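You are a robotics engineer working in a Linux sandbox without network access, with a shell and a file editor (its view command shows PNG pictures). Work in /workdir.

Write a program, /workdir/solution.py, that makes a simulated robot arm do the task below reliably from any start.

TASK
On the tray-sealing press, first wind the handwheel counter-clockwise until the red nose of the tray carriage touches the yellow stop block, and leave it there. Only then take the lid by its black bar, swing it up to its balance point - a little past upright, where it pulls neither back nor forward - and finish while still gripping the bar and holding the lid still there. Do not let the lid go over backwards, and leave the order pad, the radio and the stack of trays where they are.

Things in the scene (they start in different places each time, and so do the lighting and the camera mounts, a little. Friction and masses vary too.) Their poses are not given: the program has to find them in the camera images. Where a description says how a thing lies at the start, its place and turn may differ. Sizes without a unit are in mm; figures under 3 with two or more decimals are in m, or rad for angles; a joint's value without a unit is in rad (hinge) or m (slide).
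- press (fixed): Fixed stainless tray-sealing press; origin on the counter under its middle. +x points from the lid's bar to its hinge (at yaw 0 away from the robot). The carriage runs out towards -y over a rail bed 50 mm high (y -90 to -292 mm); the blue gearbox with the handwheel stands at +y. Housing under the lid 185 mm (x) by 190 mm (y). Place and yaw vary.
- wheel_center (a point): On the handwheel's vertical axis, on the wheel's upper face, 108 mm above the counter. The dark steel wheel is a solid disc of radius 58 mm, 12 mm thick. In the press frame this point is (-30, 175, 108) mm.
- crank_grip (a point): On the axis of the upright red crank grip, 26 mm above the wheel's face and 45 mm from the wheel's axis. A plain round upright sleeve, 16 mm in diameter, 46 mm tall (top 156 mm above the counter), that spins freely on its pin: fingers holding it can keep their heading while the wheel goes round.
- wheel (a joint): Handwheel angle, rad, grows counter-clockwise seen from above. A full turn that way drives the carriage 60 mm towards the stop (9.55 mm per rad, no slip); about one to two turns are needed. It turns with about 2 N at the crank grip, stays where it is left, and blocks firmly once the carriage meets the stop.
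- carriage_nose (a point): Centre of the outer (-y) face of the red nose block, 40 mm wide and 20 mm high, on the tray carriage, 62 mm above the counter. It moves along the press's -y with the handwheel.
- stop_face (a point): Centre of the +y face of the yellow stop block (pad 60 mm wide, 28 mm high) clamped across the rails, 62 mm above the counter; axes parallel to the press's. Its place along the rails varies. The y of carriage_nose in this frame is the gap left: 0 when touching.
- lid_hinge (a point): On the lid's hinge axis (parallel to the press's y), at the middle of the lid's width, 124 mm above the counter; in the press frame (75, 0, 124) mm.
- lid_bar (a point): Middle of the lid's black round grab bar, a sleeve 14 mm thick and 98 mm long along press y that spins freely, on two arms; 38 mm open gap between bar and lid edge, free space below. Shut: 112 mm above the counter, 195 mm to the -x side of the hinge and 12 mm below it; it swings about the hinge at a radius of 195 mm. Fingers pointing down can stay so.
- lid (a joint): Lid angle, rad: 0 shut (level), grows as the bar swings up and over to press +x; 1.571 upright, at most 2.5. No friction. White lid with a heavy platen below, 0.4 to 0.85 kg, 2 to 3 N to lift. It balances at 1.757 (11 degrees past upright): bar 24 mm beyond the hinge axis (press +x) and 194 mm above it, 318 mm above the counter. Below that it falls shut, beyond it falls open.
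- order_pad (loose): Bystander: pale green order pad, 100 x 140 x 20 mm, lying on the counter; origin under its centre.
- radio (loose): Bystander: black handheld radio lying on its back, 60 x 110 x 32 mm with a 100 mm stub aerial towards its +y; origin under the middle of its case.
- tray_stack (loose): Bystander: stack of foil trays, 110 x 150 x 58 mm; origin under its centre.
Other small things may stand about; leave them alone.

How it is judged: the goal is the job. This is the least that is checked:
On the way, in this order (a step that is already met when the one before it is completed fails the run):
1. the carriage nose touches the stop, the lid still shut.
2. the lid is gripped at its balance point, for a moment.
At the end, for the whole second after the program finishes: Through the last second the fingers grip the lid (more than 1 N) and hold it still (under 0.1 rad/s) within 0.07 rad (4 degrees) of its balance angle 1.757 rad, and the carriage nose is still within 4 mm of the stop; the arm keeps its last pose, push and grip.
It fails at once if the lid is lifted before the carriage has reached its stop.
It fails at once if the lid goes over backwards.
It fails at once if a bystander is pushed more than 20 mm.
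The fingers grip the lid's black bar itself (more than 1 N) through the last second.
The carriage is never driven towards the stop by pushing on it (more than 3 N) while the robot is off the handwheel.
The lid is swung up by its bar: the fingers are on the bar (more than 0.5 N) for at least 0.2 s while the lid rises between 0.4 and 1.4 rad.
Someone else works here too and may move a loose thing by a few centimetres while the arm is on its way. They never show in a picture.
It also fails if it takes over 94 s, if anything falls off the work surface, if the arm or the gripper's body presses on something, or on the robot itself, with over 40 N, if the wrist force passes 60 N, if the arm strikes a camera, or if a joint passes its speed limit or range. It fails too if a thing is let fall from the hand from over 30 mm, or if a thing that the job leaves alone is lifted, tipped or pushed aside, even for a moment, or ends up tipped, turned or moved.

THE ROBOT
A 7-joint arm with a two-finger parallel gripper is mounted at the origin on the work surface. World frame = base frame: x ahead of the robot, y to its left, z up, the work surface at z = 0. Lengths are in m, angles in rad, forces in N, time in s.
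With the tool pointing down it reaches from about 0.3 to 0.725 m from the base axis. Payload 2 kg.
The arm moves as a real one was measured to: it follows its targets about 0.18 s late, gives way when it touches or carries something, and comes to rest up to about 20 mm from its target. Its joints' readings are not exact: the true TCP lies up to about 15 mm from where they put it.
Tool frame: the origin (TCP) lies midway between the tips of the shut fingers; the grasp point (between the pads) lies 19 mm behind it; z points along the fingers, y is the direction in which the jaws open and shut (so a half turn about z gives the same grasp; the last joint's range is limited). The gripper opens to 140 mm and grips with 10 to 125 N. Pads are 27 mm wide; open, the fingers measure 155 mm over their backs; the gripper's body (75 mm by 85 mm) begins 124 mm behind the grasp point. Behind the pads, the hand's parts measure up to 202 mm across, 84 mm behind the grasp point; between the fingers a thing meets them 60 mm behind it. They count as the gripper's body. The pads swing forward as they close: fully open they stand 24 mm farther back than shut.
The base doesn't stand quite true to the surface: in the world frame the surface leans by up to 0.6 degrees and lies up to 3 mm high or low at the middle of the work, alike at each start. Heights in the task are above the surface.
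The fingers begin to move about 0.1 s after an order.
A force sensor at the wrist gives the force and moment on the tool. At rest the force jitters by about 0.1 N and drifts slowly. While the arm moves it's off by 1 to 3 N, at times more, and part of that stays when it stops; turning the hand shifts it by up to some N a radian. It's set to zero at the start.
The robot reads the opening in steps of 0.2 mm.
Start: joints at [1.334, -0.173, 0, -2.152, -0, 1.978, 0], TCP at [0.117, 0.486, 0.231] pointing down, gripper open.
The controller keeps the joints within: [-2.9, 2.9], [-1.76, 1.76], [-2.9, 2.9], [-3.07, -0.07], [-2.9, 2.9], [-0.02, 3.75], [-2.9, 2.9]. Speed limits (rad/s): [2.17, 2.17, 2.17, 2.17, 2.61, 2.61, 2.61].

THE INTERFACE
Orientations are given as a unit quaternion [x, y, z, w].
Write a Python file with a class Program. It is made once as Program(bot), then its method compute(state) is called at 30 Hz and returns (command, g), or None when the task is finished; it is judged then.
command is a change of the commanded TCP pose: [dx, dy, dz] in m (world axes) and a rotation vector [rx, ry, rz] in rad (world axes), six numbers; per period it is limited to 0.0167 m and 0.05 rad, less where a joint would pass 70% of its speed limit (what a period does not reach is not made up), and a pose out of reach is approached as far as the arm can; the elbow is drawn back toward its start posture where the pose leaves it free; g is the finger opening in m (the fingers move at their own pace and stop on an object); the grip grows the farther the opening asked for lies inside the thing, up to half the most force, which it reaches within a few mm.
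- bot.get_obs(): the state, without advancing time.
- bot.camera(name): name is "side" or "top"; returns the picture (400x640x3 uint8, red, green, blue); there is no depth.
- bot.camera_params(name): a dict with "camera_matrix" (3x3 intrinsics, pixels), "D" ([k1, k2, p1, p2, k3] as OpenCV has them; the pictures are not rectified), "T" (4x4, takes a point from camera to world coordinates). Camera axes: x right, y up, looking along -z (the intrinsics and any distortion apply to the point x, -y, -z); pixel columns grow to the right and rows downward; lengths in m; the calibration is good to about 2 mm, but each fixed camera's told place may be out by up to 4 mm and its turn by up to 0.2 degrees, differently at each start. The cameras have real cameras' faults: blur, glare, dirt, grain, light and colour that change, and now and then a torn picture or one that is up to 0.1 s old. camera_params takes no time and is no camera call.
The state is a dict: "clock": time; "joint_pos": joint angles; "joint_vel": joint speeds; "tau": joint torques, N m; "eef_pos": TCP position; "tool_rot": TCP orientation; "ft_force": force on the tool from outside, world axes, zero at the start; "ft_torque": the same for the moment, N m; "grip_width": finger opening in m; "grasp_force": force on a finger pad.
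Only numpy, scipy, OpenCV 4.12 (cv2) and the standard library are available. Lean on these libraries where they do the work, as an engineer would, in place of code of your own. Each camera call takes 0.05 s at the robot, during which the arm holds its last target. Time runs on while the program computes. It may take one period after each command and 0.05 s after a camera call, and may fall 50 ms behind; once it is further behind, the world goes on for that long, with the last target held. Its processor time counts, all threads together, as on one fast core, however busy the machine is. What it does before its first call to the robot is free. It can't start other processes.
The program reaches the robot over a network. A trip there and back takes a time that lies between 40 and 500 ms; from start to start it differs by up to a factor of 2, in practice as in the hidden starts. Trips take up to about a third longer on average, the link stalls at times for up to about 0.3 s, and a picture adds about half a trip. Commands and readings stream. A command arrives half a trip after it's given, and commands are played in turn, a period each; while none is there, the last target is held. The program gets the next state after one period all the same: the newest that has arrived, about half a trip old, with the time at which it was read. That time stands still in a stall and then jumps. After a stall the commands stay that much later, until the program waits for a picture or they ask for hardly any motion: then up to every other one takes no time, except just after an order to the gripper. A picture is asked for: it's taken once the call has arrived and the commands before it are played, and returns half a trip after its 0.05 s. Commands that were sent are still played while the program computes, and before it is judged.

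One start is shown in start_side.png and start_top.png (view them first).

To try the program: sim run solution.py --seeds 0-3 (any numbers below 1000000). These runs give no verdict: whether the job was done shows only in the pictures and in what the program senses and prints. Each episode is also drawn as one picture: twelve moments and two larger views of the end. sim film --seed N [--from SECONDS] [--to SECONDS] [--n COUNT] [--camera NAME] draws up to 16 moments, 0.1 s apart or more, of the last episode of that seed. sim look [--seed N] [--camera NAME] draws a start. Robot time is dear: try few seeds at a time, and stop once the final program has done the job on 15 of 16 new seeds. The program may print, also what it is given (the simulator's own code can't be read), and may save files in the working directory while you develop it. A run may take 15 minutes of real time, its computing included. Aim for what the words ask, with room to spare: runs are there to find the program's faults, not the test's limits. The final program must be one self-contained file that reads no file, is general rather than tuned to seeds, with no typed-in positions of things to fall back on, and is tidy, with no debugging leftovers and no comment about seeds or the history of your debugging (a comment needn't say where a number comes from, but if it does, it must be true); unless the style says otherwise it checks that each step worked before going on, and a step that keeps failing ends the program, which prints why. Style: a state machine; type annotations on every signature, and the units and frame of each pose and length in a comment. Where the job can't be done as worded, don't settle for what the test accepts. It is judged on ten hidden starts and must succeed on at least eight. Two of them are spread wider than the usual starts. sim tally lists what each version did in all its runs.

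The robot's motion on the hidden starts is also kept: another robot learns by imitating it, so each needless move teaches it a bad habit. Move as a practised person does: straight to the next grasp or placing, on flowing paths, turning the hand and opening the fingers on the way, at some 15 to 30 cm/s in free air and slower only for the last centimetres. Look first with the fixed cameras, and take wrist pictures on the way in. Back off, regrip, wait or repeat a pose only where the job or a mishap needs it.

View /workdir/start_side.png

View /workdir/start_top.png

```bash
cd /workdir; ls -la; sim --help; sim run --help; sim look --help; sim film --help; nproc; python3 -c "import scipy,numpy,cv2;print(scipy.__version__,numpy.__version__,cv2.__version__)"
```

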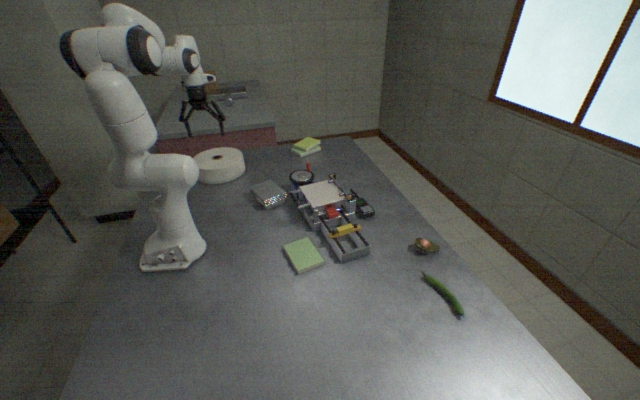

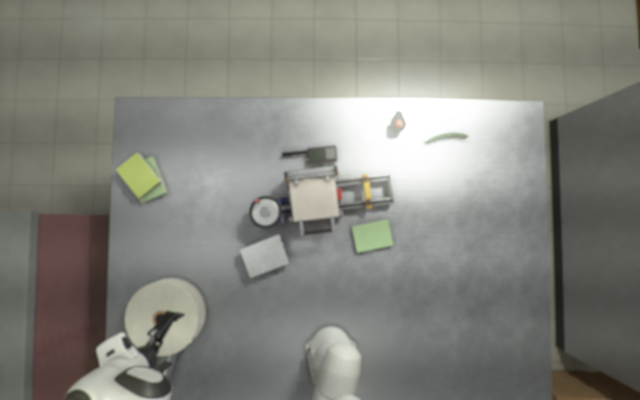

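```text
total 652
drwxr-xr-x  3 agent agent   4096 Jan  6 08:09 .
drwxr-xr-x 23 root  root    4096 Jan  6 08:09 ..
drwxr-xr-x  2 agent agent   4096 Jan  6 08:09 pics
-rw-r--r--  1 agent agent 402905 Jan  1  1970 start_side.png
-rw-r--r--  1 agent agent 246457 Jan  1  1970 start_top.png
usage: sim [-h] {run,look,film,tally} ...

positional arguments:
  {run,look,film,tally}

options:
  -h, --help            show this help message and exit
usage: sim run [-h] [--seeds SEEDS] [--film] program

positional arguments:
  program

options:
  -h, --help     show this help message and exit
  --seeds SEEDS
  --film
usage: sim look [-h] [--seed SEED] [--camera CAMERA]

options:
  -h, --help       show this help message and exit
  --seed SEED
  --camera CAMERA
usage: sim film [-h] [--seed SEED] [--from START] [--to STOP] [--n N]
                [--camera CAMERA]

options:
  -h, --help       show this help message and exit
  --seed SEED
  --from START
  --to STOP
  --n N
  --camera CAMERA
4
1.16.1 2.3.5 4.12.0
```

```bash
cd /workdir; for s in 1 2 3; do sim look --seed $s; done; ls -la pics; sim tally
```

```text
picture: /workdir/pics/look_1.png
picture: /workdir/pics/look_2.png
picture: /workdir/pics/look_3.png
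total 744
drwxr-xr-x 2 agent agent   4096 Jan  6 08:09 .
drwxr-xr-x 3 agent agent   4096 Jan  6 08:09 ..
-rw-r--r-- 1 agent agent 248935 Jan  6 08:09 look_1.png
-rw-r--r-- 1 agent agent 246240 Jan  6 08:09 look_2.png
-rw-r--r-- 1 agent agent 252712 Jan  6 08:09 look_3.png
no runs yet
```

View /workdir/pics/look_1.png

```bash
cd /workdir; mkdir -p data; cat > grab.py <<'E'
import numpy as np, cv2, time, os, pickle
class Program:
    def __init__(self, bot):
        self.bot=bot
        d={'obs':bot.get_obs(),'ims':{'side':[],'top':[]},'t':[]}
        for n in ('side','top'): d[n]=bot.camera_params(n)
        for i in range(3):
            for n in ('top','side'):
                d['ims'][n].append(bot.camera(n)); d['t'].append(bot.get_obs()['clock'])
        k=len(os.listdir('/workdir/data'))
        pickle.dump(d,open('/workdir/data/g_%d.pkl'%time.time_ns(),'wb'))
        print(d['obs'],d['side'],d['top'],d['t'])
    def compute(self,s): return None
E
sim run grab.py --seeds 0-1; ls data
```

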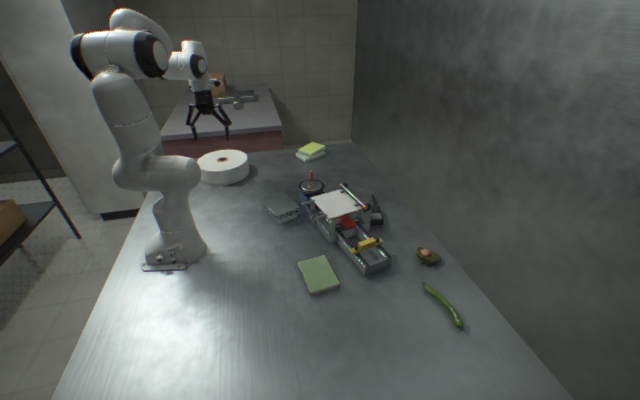

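```text
seed 0: ran (2.29 s)
  peaks (forces smoothed over 0.04 s; joint_speed as a share of its limit): {'wrist_N': 0.03, 'joint_speed': 0.0}
  printed:
    {'clock': 0.0, 'joint_pos': array([ 1.33399740e+00, -1.71797284e-01,  4.67280804e-06, -2.15346646e+00,
           -4.07100520e-07,  1.97847963e+00,  4.62737992e-06]), 'joint_vel': array([-0.00111975, -0.00061135, -0.00096727, -0.00031885,  0.0006222 ,
            0.00174401,  0.00014039]), 'tau': array([ -0.16050099, -26.20720711,  -0.30864052,  24.17945584,
             0.6413492 ,   2.61684587,   0.04143245]), 'eef_pos': array([0.11709147, 0.48520818, 0.22956738]), 'tool_rot': array([ 0.78568086,  0.61862998, -0.00125262,  0.00098704]), 'ft_force': array([0., 0., 0.]), 'ft_torque': array([-0.00429144, -0.00277586, -0.006455  ]), 'grasp_force': 0.0, 'grip_width': 0.139957} {'camera_matrix': array([[290.2,   0. , 323.4],
           [  0. , 290.2, 203. ],
           [  0. ,   0. ,   1. ]]), 'D': array([0., 0., 0., 0., 0.]), 'T': array([[ 0.96050638,  0.17162376, -0.21902687,  0.2967481 ],
           [-0.27777761,  0.54516755, -0.79096899, -0.90014384],
           [-0.01634273,  0.82057152,  0.57131015,  0.76178454],
           [ 0.        ,  0.        ,  0.        ,  1.        ]])} {'camera_matrix': array([[332.28571429,   0.        , 324.64285714],
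           [  0.        , 332.28571429, 200.92857143],
           [  0.        ,   0.        ,   1.        ]]), 'D': array([-0.0238,  0.    ,  0.    ,  0.    ,  0.    ]), 'T': array([[ 0.01252447,  0.99807477, -0.06074452,  0.47664688],
           [-0.99988999,  0.01201818, -0.00869299,  0.00750319],
           [-0.00794621,  0.06084672,  0.99811549,  1.26764011],
           [ 0.        ,  0.        ,  0.        ,  1.        ]])} [0.125, 0.2667, 0.45, 0.6167, 0.8083, 0.95]
seed 1: ran (2.28 s)
  peaks (forces smoothed over 0.04 s; joint_speed as a share of its limit): {'wrist_N': 0.03, 'joint_speed': 0.0}
  printed:
    {'clock': 0.0, 'joint_pos': array([ 1.33400030e+00, -1.71794622e-01,  6.22323226e-07, -2.15346935e+00,
            4.13365080e-07,  1.97848731e+00, -1.11343682e-06]), 'joint_vel': array([-0.00095524, -0.00019356,  0.00117903,  0.00065436,  0.00076342,
            0.00089009,  0.00046269]), 'tau': array([ -0.15641932, -26.17683557,  -0.29403981,  24.21560976,
             0.66840378,   2.62851067,   0.04095691]), 'eef_pos': array([0.11709198, 0.48520927, 0.22956535]), 'tool_rot': array([ 0.78567952,  0.61863168, -0.00125223,  0.00098581]), 'ft_force': array([0., 0., 0.]), 'ft_torque': array([ 0.00636986, -0.01457394,  0.00431185]), 'grasp_force': 0.0, 'grip_width': 0.139957} {'camera_matrix': array([[290.2,   0. , 323.4],
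           [  0. , 290.2, 203. ],
           [  0. ,   0. ,   1. ]]), 'D': array([0., 0., 0., 0., 0.]), 'T': array([[ 0.97071335,  0.1436684 , -0.19254865,  0.31315353],
           [-0.23998568,  0.54296877, -0.80473088, -0.90246962],
           [-0.01106649,  0.82737193,  0.56154539,  0.7572877 ],
           [ 0.        ,  0.        ,  0.        ,  1.        ]])} {'camera_matrix': array([[332.28571429,   0.        , 324.64285714],
           [  0.        , 332.28571429, 200.92857143],
           [  0.        ,   0.        ,   1.        ]]), 'D': array([-0.0238,  0.    ,  0.    ,  0.    ,  0.    ]), 'T': array([[ 0.01432342,  0.99790139, -0.06314784,  0.47841737],
           [-0.9997209 ,  0.01547894,  0.01784747,  0.02754046],
           [ 0.01878747,  0.06287458,  0.99784459,  1.2512501 ],
           [ 0.        ,  0.        ,  0.        ,  1.        ]])} [0.125, 0.2833, 0.45, 0.6083, 0.775, 0.95]
2 run
g_1799222989634497086.pkl
g_1799222990724638821.pkl
```

```bash
cd /workdir; sed -i '/print(d/d' grab.py; sim run grab.py --seeds 2-19 | grep ran; cat > ld.py <<'E'
import pickle,glob
def load(): return [pickle.load(open(f,'rb')) for f in sorted(glob.glob('/workdir/data/g_*.pkl'))]
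E
cat > v.py <<'E'
from ld import *
import numpy as np,cv2
D=load();print(len(D))
for n,(x0,y0,w,h) in {'top':(200,100,260,200),'side':(230,130,220,170)}.items():
  for part in range(2):
    t=[cv2.resize(d['ims'][n][0][y0:y0+h,x0:x0+w],None,fx=2,fy=2,interpolation=cv2.INTER_CUBIC) for d in D[part*10:part*10+10]]
    t+= [t[0]*0]*2
    cv2.imwrite(f'pics/m_{n}{part}.png',np.vstack([np.hstack(t[i*4:i*4+4]) for i in range(3)])[...,::-1])
for d in D: print(np.round(d['t'],2))
E
python3 v.py
```

```text
seed 2: ran (2.06 s)
seed 3: ran (2.14 s)
seed 4: ran (2.3 s)
seed 5: ran (2.35 s)
seed 6: ran (2.19 s)
seed 7: ran (2.34 s)
seed 8: ran (2.05 s)
seed 9: ran (2.13 s)
seed 10: ran (2.13 s)
seed 11: ran (2.15 s)
seed 12: ran (2.04 s)
seed 13: ran (2.09 s)
seed 14: ran (2.04 s)
seed 15: ran (2.22 s)
seed 16: ran (2.3 s)
seed 17: ran (2.0 s)
seed 18: ran (2.23 s)
seed 19: ran (2.43 s)
20
[0.12 0.28 0.45 0.61 0.78 0.95]
[0.12 0.27 0.45 0.62 0.81 0.95]
[0.11 0.26 0.39 0.54 0.67 0.81]
[0.1  0.22 0.35 0.48 0.61 0.73]
[0.12 0.29 0.46 0.62 0.79 0.97]
[0.12 0.46 0.6  0.73 0.88 1.02]
[0.11 0.28 0.42 0.57 0.71 0.86]
[0.13 0.3  0.48 0.66 0.82 1.  ]
[0.11 0.23 0.35 0.47 0.6  0.72]
[0.11 0.23 0.37 0.5  0.62 0.81]
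[0.11 0.25 0.39 0.53 0.67 0.8 ]
[0.12 0.26 0.41 0.54 0.68 0.82]
[0.1  0.23 0.35 0.48 0.59 0.72]
[0.09 0.23 0.38 0.51 0.63 0.77]
[0.11 0.22 0.35 0.47 0.59 0.72]
[0.12 0.28 0.42 0.57 0.73 0.88]
[0.12 0.3  0.45 0.62 0.78 0.97]
[0.1  0.22 0.32 0.45 0.57 0.68]
[0.12 0.28 0.43 0.57 0.73 0.9 ]
[0.26 0.43 0.6  0.78 0.92 1.09]
```

View /workdir/pics/m_top0.png

View /workdir/pics/m_side0.png

View /workdir/pics/m_top1.png

View /workdir/pics/m_side1.png

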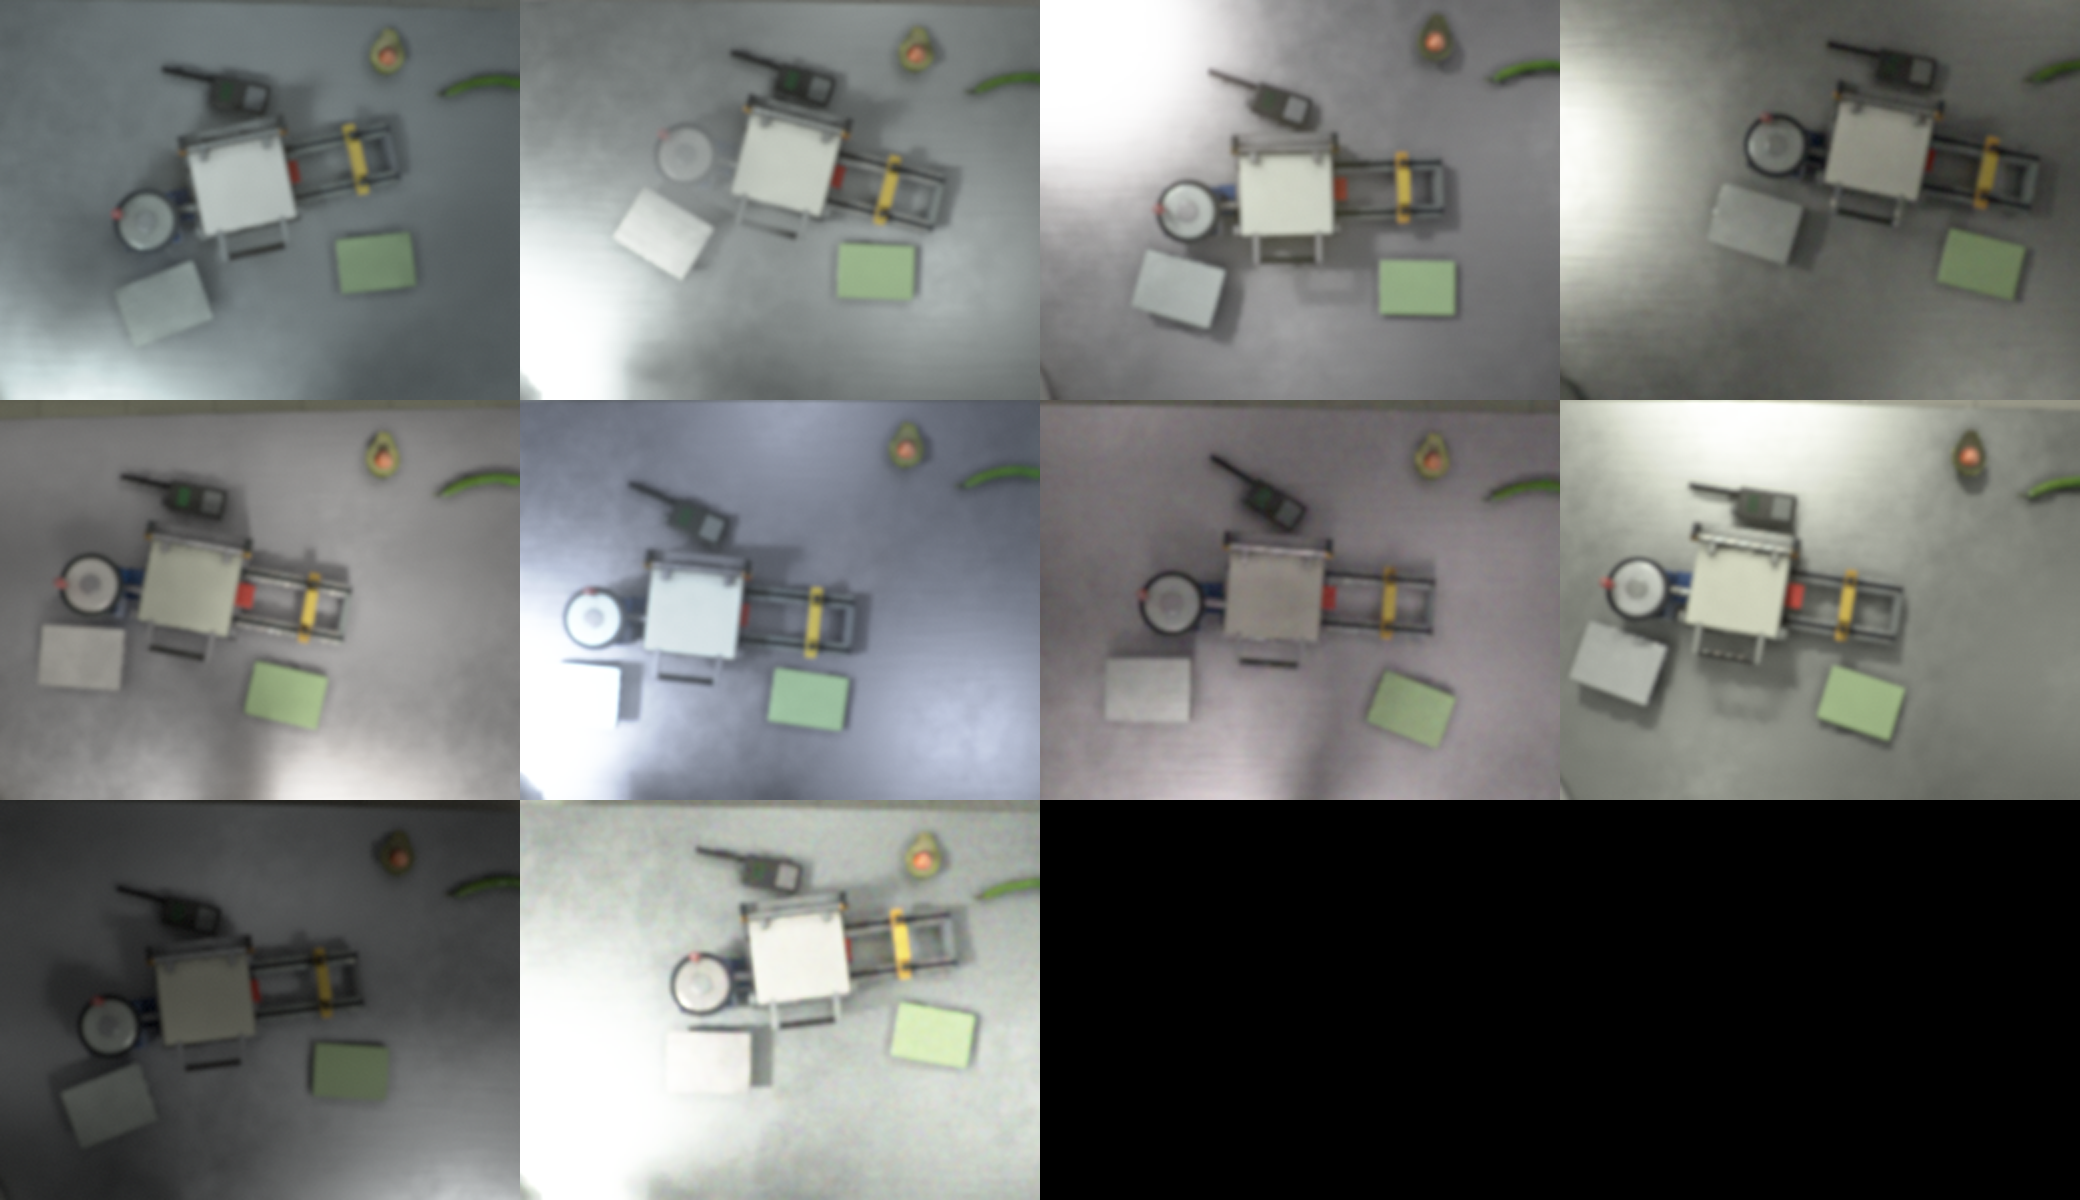

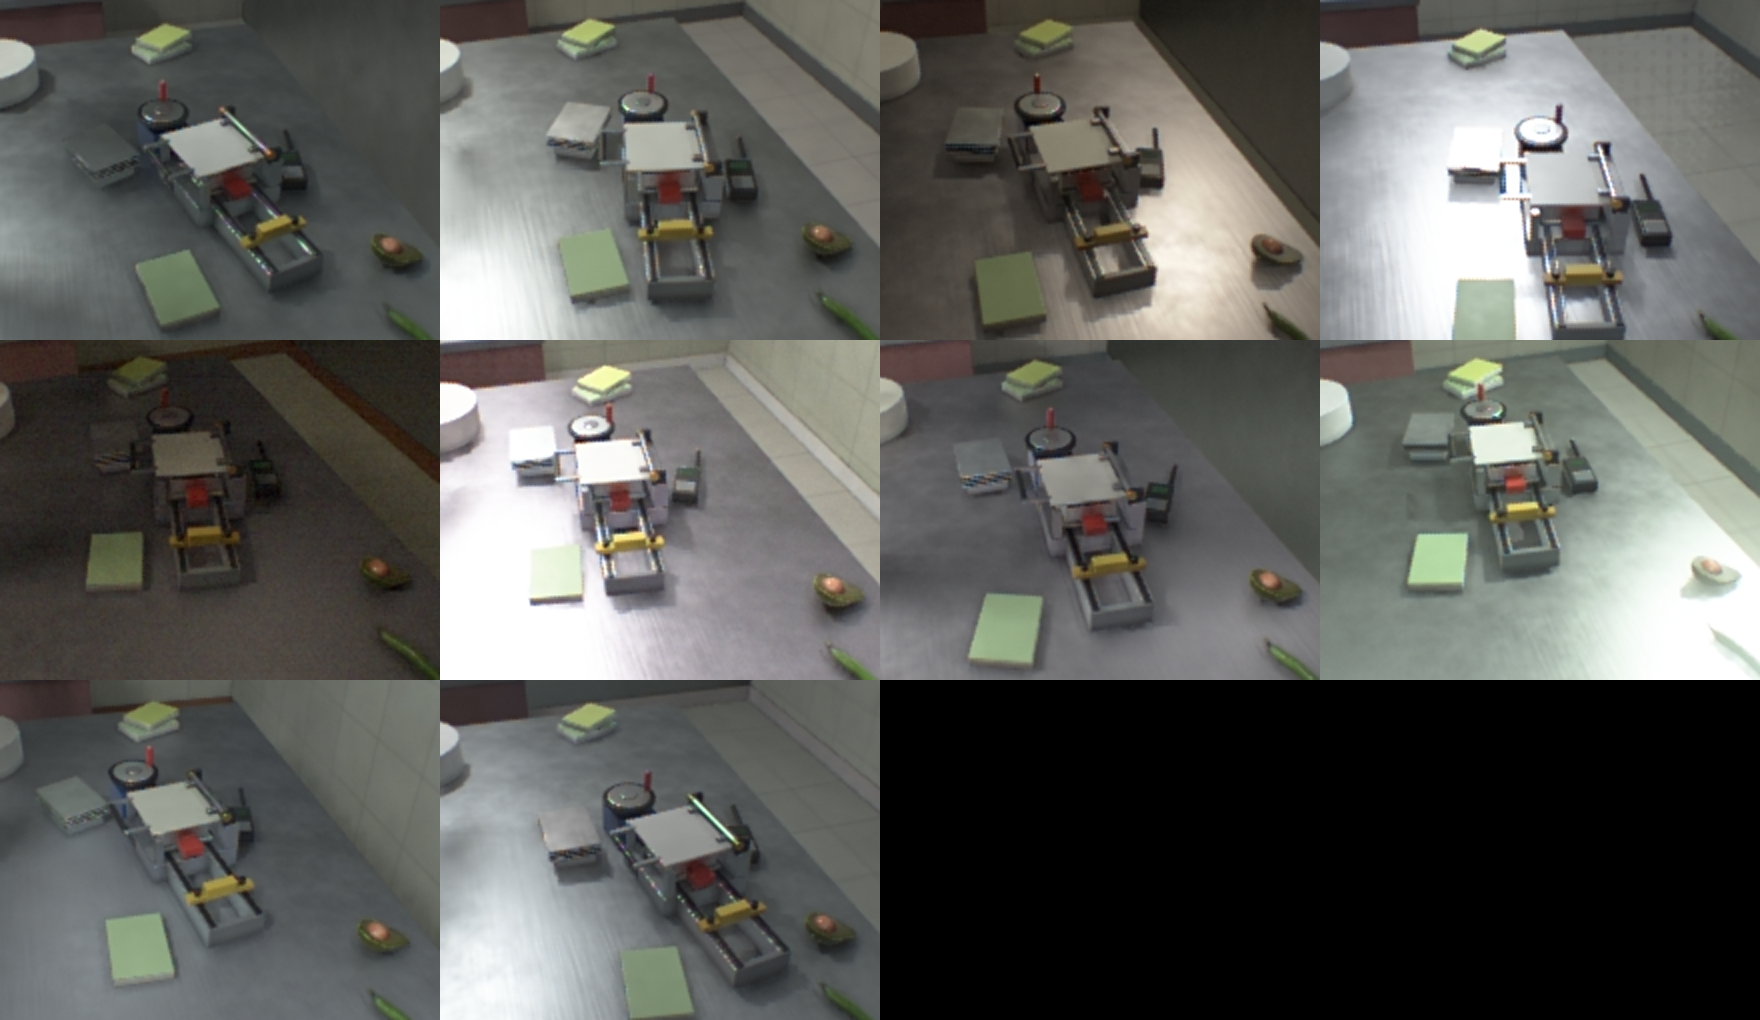

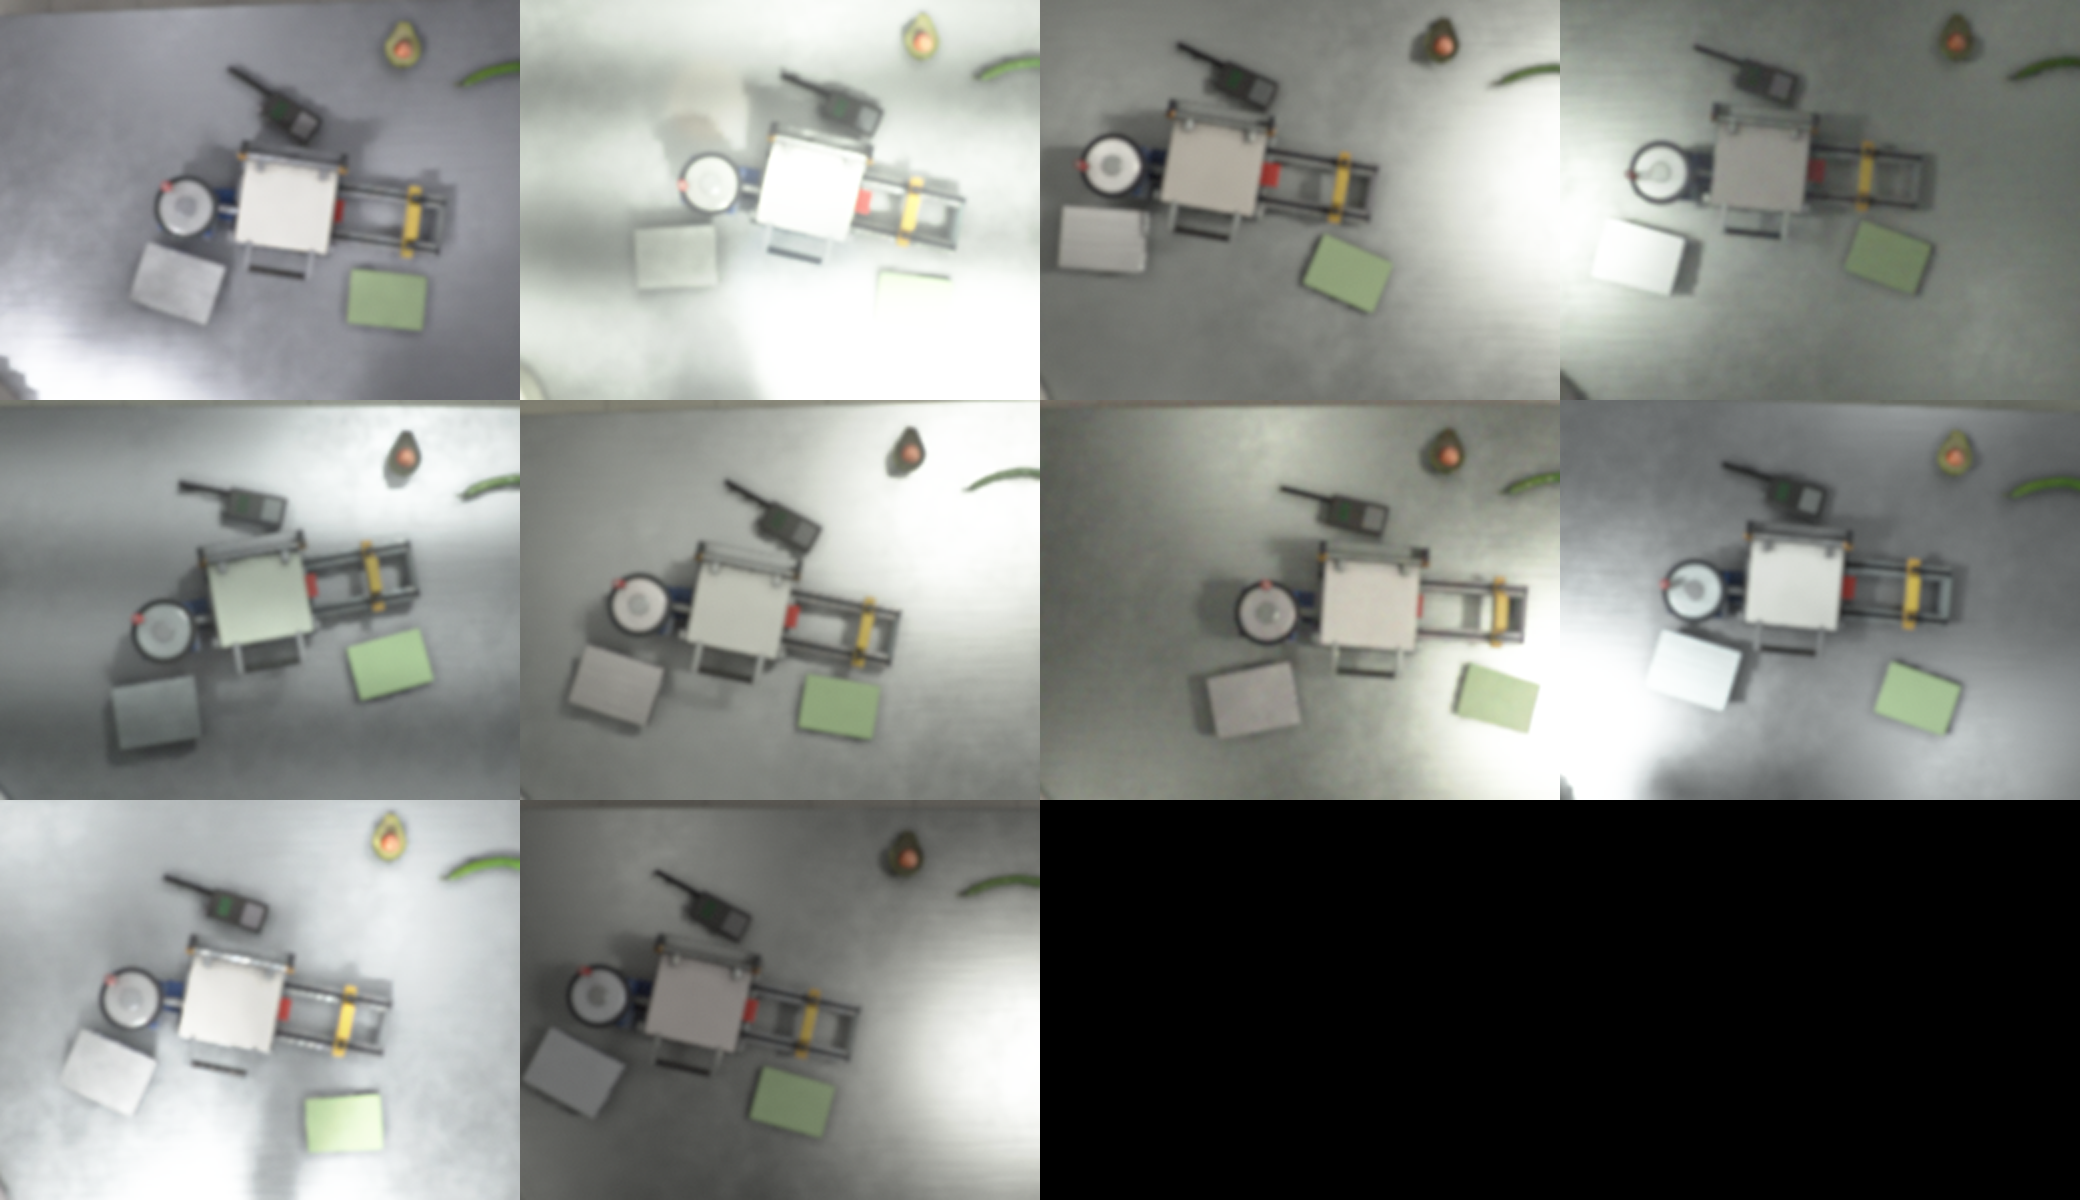

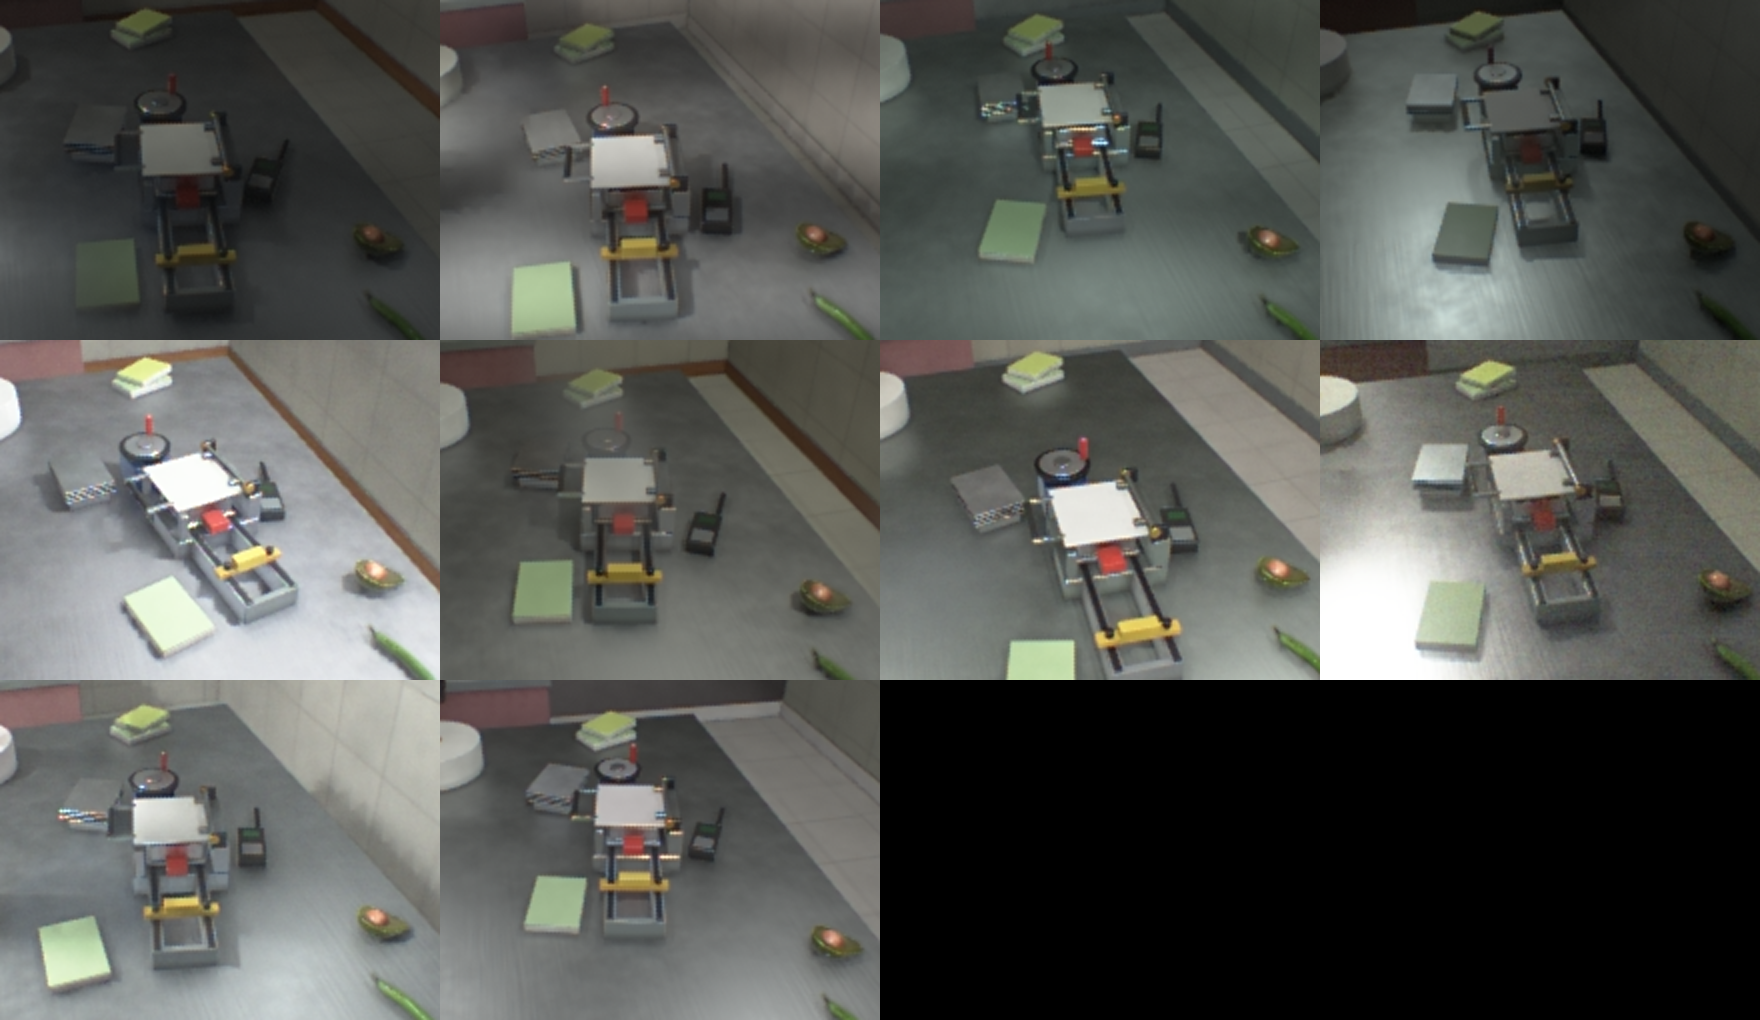

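```bash
cd /workdir; cat > v2.py <<'E'
from ld import *
import numpy as np,cv2
D=load()
def z(i,n,x0,y0,w,h,f): return cv2.resize(np.mean(D[i]['ims'][n],0).astype('u1')[y0:y0+h,x0:x0+w],None,fx=f,fy=f,interpolation=cv2.INTER_CUBIC)
a=np.hstack([z(2,'top',250,150,160,100,6),z(12,'top',215,135,160,100,6)])
b=np.hstack([z(16,'side',270,170,160,140,6),z(14,'side',260,160,160,140,6)])
cv2.imwrite('pics/z.png',np.vstack([a,b])[...,::-1])
E
python3 v2.py
```

View /workdir/pics/z.png

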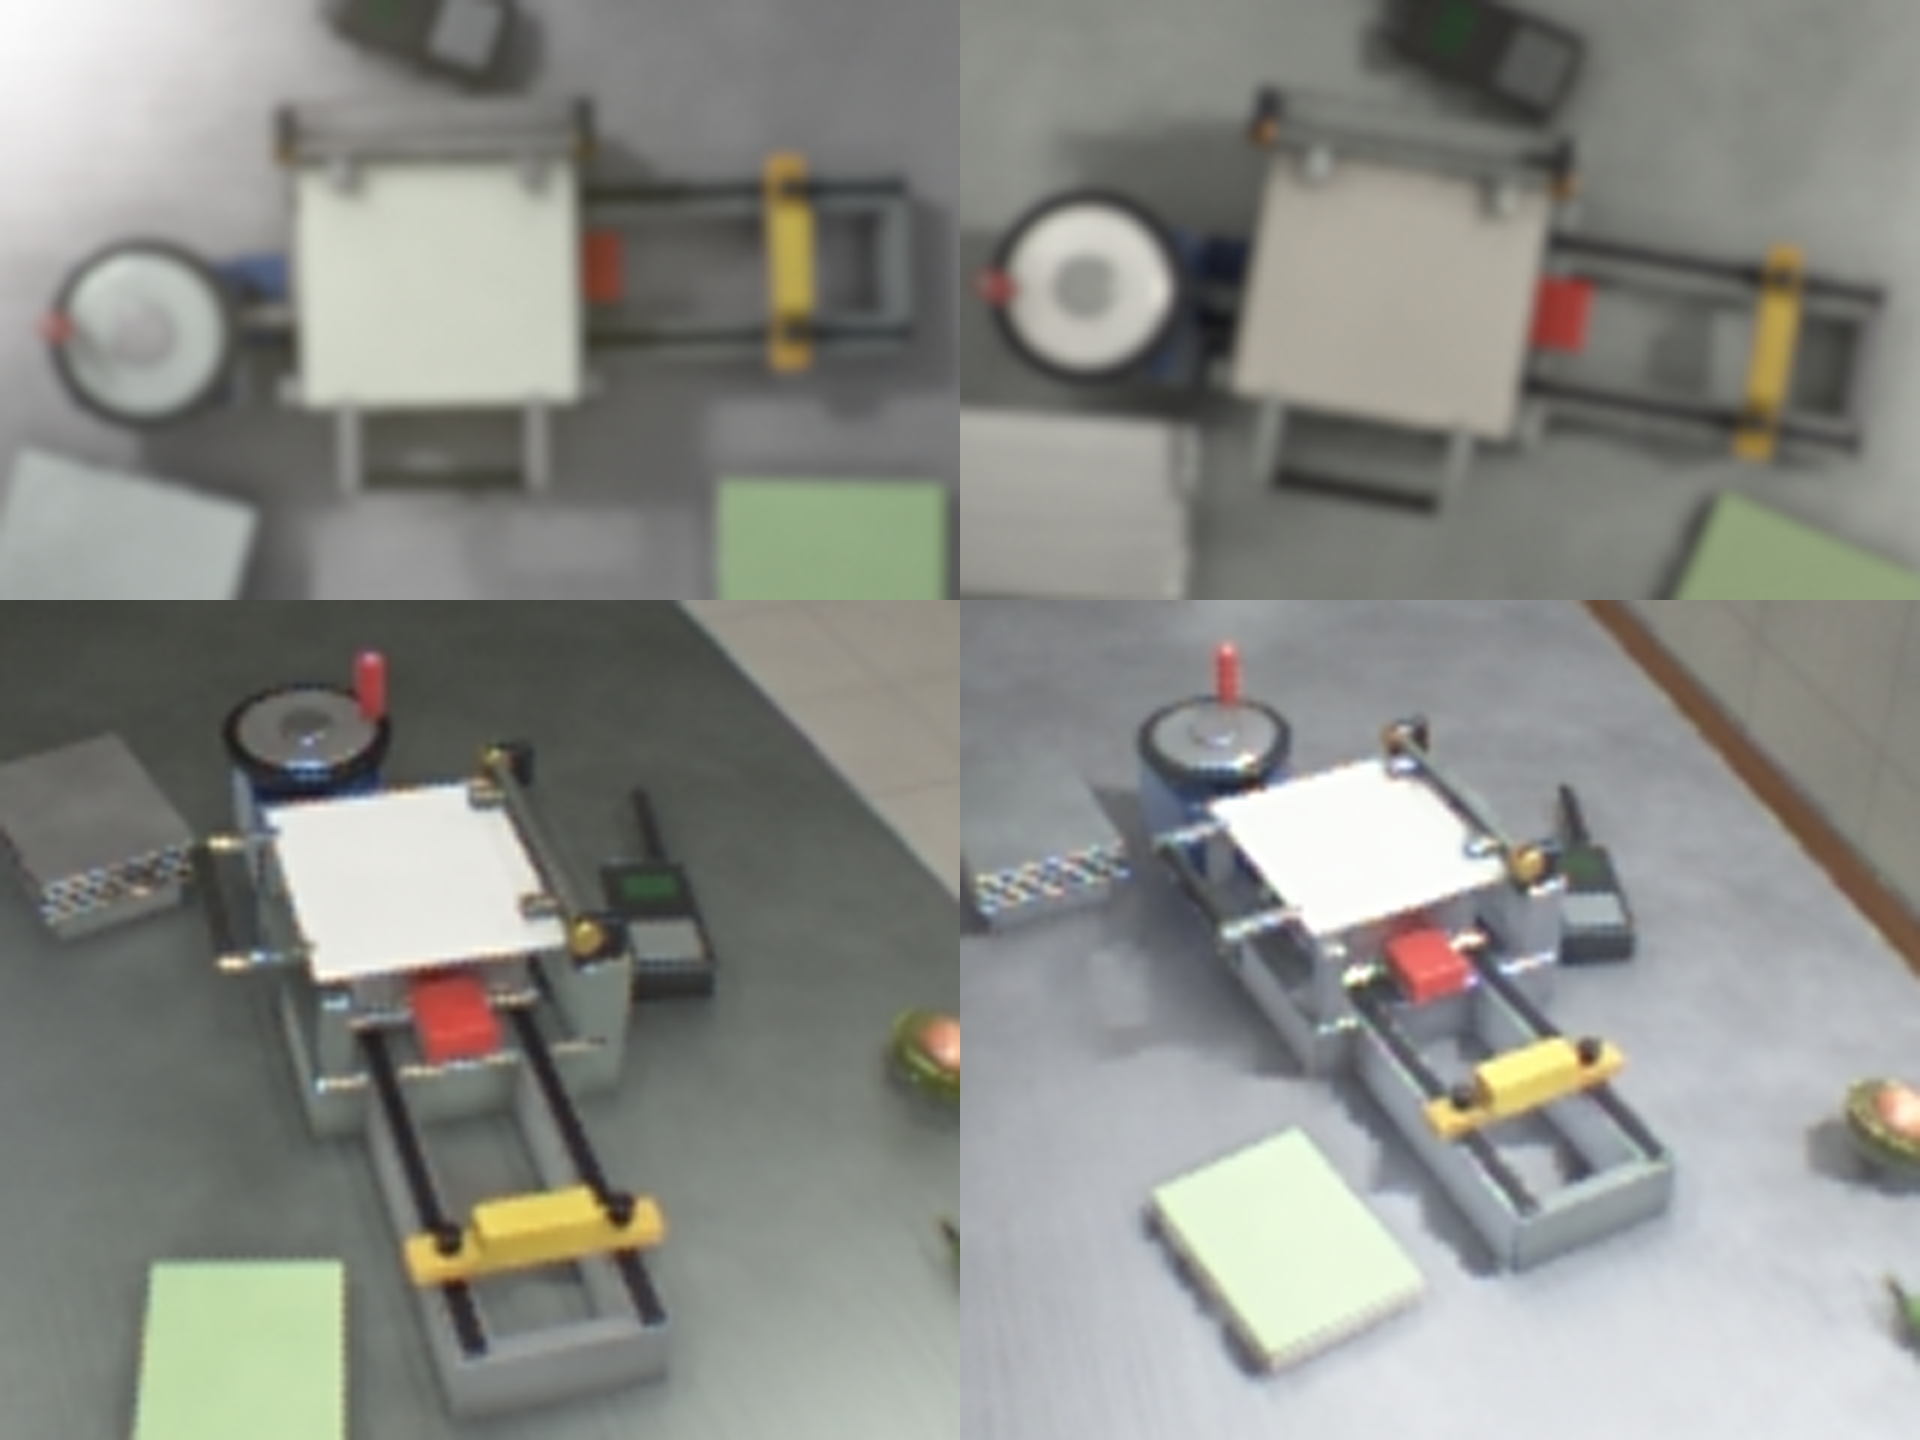

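```bash
cd /workdir; cat > vis0.py <<'E'
from ld import *
import numpy as np,cv2,time
from scipy.ndimage import map_coordinates
from scipy.optimize import minimize
class Cam:
    def __init__(s,p): s.K=p['camera_matrix'];s.D=p['D'];s.T=p['T']
    def proj(s,P):
        c=(P-s.T[:3,3])@s.T[:3,:3]; x=c[...,0]/-c[...,2]; y=c[...,1]/c[...,2]
        r=x*x+y*y; k=1+s.D[0]*r
        return np.stack([s.K[0,0]*x*k+s.K[0,2],s.K[1,1]*y*k+s.K[1,2]],-1)
def W(p,P):
    c,s=np.cos(p[2]),np.sin(p[2]); return P@np.array([[c,s,0],[-s,c,0],[0,0,1]])+[p[0],p[1],0]
def samp(im,uv): return map_coordinates(im,[uv[...,1],uv[...,0]],order=1,mode='nearest')
def model():
    a=np.linspace(0,2*np.pi,40,endpoint=False); n=np.c_[np.cos(a),np.sin(a),0*a]
    P=[np.array([-30,175,108])+53*n];N=[n]
    P.append(np.c_[np.full(14,-120),np.linspace(-42,42,14),np.full(14,112)]);N.append(np.tile([1,0,0],(14,1)))
    for x in(-42,42):
        P.append(np.c_[np.full(16,x),np.linspace(-110,-275,16),np.full(16,55)]);N.append(np.tile([1,0,0],(16,1)))
    return np.vstack(P)/1e3,np.vstack(N)
P,N=model()
def fit(d):
    cam=Cam(d['top']); g=np.log(np.mean(d['ims']['top'],(0,3))+8).astype('f4')
    ridge=np.tanh((cv2.morphologyEx(g,cv2.MORPH_BLACKHAT,np.ones((7,7))))/.25)
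    ridge-=cv2.GaussianBlur(ridge,(0,0),4)
    X,Y=np.meshgrid(np.arange(.3,.75,.005),np.arange(-.25,.25,.005))
    best=(-9,)
    for yaw in np.arange(-.5,.5,.03):
        Q=W([0,0,yaw],P[::2])[None]+np.c_[X.ravel(),Y.ravel(),0*X.ravel()][:,None]
        s=samp(ridge,cam.proj(Q)).mean(1);i=s.argmax()
        if s[i]>best[0]: best=(s[i],X.ravel()[i],Y.ravel()[i],yaw)
    def f(p):
        c,a,b=[samp(g,cam.proj(W(p,P+k*N))) for k in(0,.011,-.011)]
        return -np.mean(np.tanh((a-c)/.4)+np.tanh((b-c)/.4))
    p=np.array(best[1:]); r=minimize(f,p,method='Nelder-Mead',options=dict(initial_simplex=p+np.vstack([np.zeros(3),np.diag([.003,.003,.02])])))
    return r.x,best[0],-r.fun
if __name__=='__main__':
    D=load();R=[]
    for d in D:
        r=fit(d);print(np.round(r[0],4),r[1:]);R.append(r[0])
    np.save('poses0.npy',R)
E
python3 vis0.py; cat > avg.py <<'E'
from vis0 import *
D=load();R=np.load('poses0.npy')
out=[]
for n,z in(('top',.115),('top',.06),('side',.115),('side',.06)):
    Y,X=np.meshgrid(np.arange(.26,-.32,-.0006),np.arange(.13,-.15,-.0006));G=np.stack([X,Y,0*X+z],-1);A=0
    for d,p in zip(D,R):
        uv=Cam(d[n]).proj(W(p,G)).astype('f4');im=cv2.remap(np.mean(d['ims'][n],0).astype('f4'),uv[...,0],uv[...,1],cv2.INTER_CUBIC);A=A+im/im.mean()
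    A=np.clip(A/len(D)*120,0,255).astype('u1')
    for y in range(-300,260,50):
        u=int((260-y)/.6);A[::6,u]=(0,255,255);cv2.putText(A,str(y),(u,12),0,.4,(0,255,255))
    for x in range(-100,130,50):
        v=int((130-x)/.6);A[v,::6]=(0,255,255);cv2.putText(A,str(x),(0,v),0,.4,(0,255,255))
    out.append(A)
cv2.imwrite('pics/z.png',np.vstack([np.hstack(out[:2]),np.hstack(out[2:])])[...,::-1])
E
python3 avg.py
```

View /workdir/pics/z.png

```text
[0.5856 0.0211 0.24  ] (np.float32(0.33132926), np.float64(1.0165594816207886))
[ 0.6185 -0.0106 -0.2326] (np.float32(0.2555822), np.float64(0.7391230463981628))
[0.5493 0.0192 0.0548] (np.float32(0.37800807), np.float64(1.2074379920959473))
[ 0.6317 -0.0769 -0.1928] (np.float32(0.43505785), np.float64(1.4088212251663208))
[ 0.5975  0.1092 -0.1984] (np.float32(0.35795292), np.float64(1.220739722251892))
[ 0.5273  0.1415 -0.0983] (np.float32(0.35875568), np.float64(1.1199899911880493))
[ 0.5783  0.0344 -0.045 ] (np.float32(0.47402775), np.float64(1.3973017930984497))
[ 0.5631  0.1581 -0.1838] (np.float32(0.30641216), np.float64(0.9519500136375427))
[0.556  0.0997 0.1573] (np.float32(0.4470391), np.float64(1.3736289739608765))
[ 0.6481 -0.0192  0.1501] (np.float32(0.4022997), np.float64(1.3081496953964233))
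[ 0.5441 -0.0216 -0.1634] (np.float32(0.33678314), np.float64(1.0620312690734863))
[ 0.5503 -0.0362 -0.2194] (np.float32(0.306478), np.float64(0.9293703436851501))
[ 0.5997  0.1624 -0.1484] (np.float32(0.42650077), np.float64(1.3349684476852417))
[ 0.6079  0.1148 -0.1087] (np.float32(0.42004758), np.float64(1.2626579999923706))
[0.5748 0.0205 0.193 ] (np.float32(0.30698928), np.float64(0.9877569675445557))
[ 0.5528  0.0694 -0.2155] (np.float32(0.32803965), np.float64(1.1774996519088745))
[ 0.5543 -0.1017 -0.0642] (np.float32(0.4131275), np.float64(1.261640191078186))
[ 0.5778  0.0471 -0.055 ] (np.float32(0.37856475), np.float64(1.2525631189346313))
[ 0.5432  0.0455 -0.1947] (np.float32(0.4187613), np.float64(1.3007640838623047))
[ 0.5651  0.1359 -0.2032] (np.float32(0.4444167), np.float64(1.2084836959838867))
```

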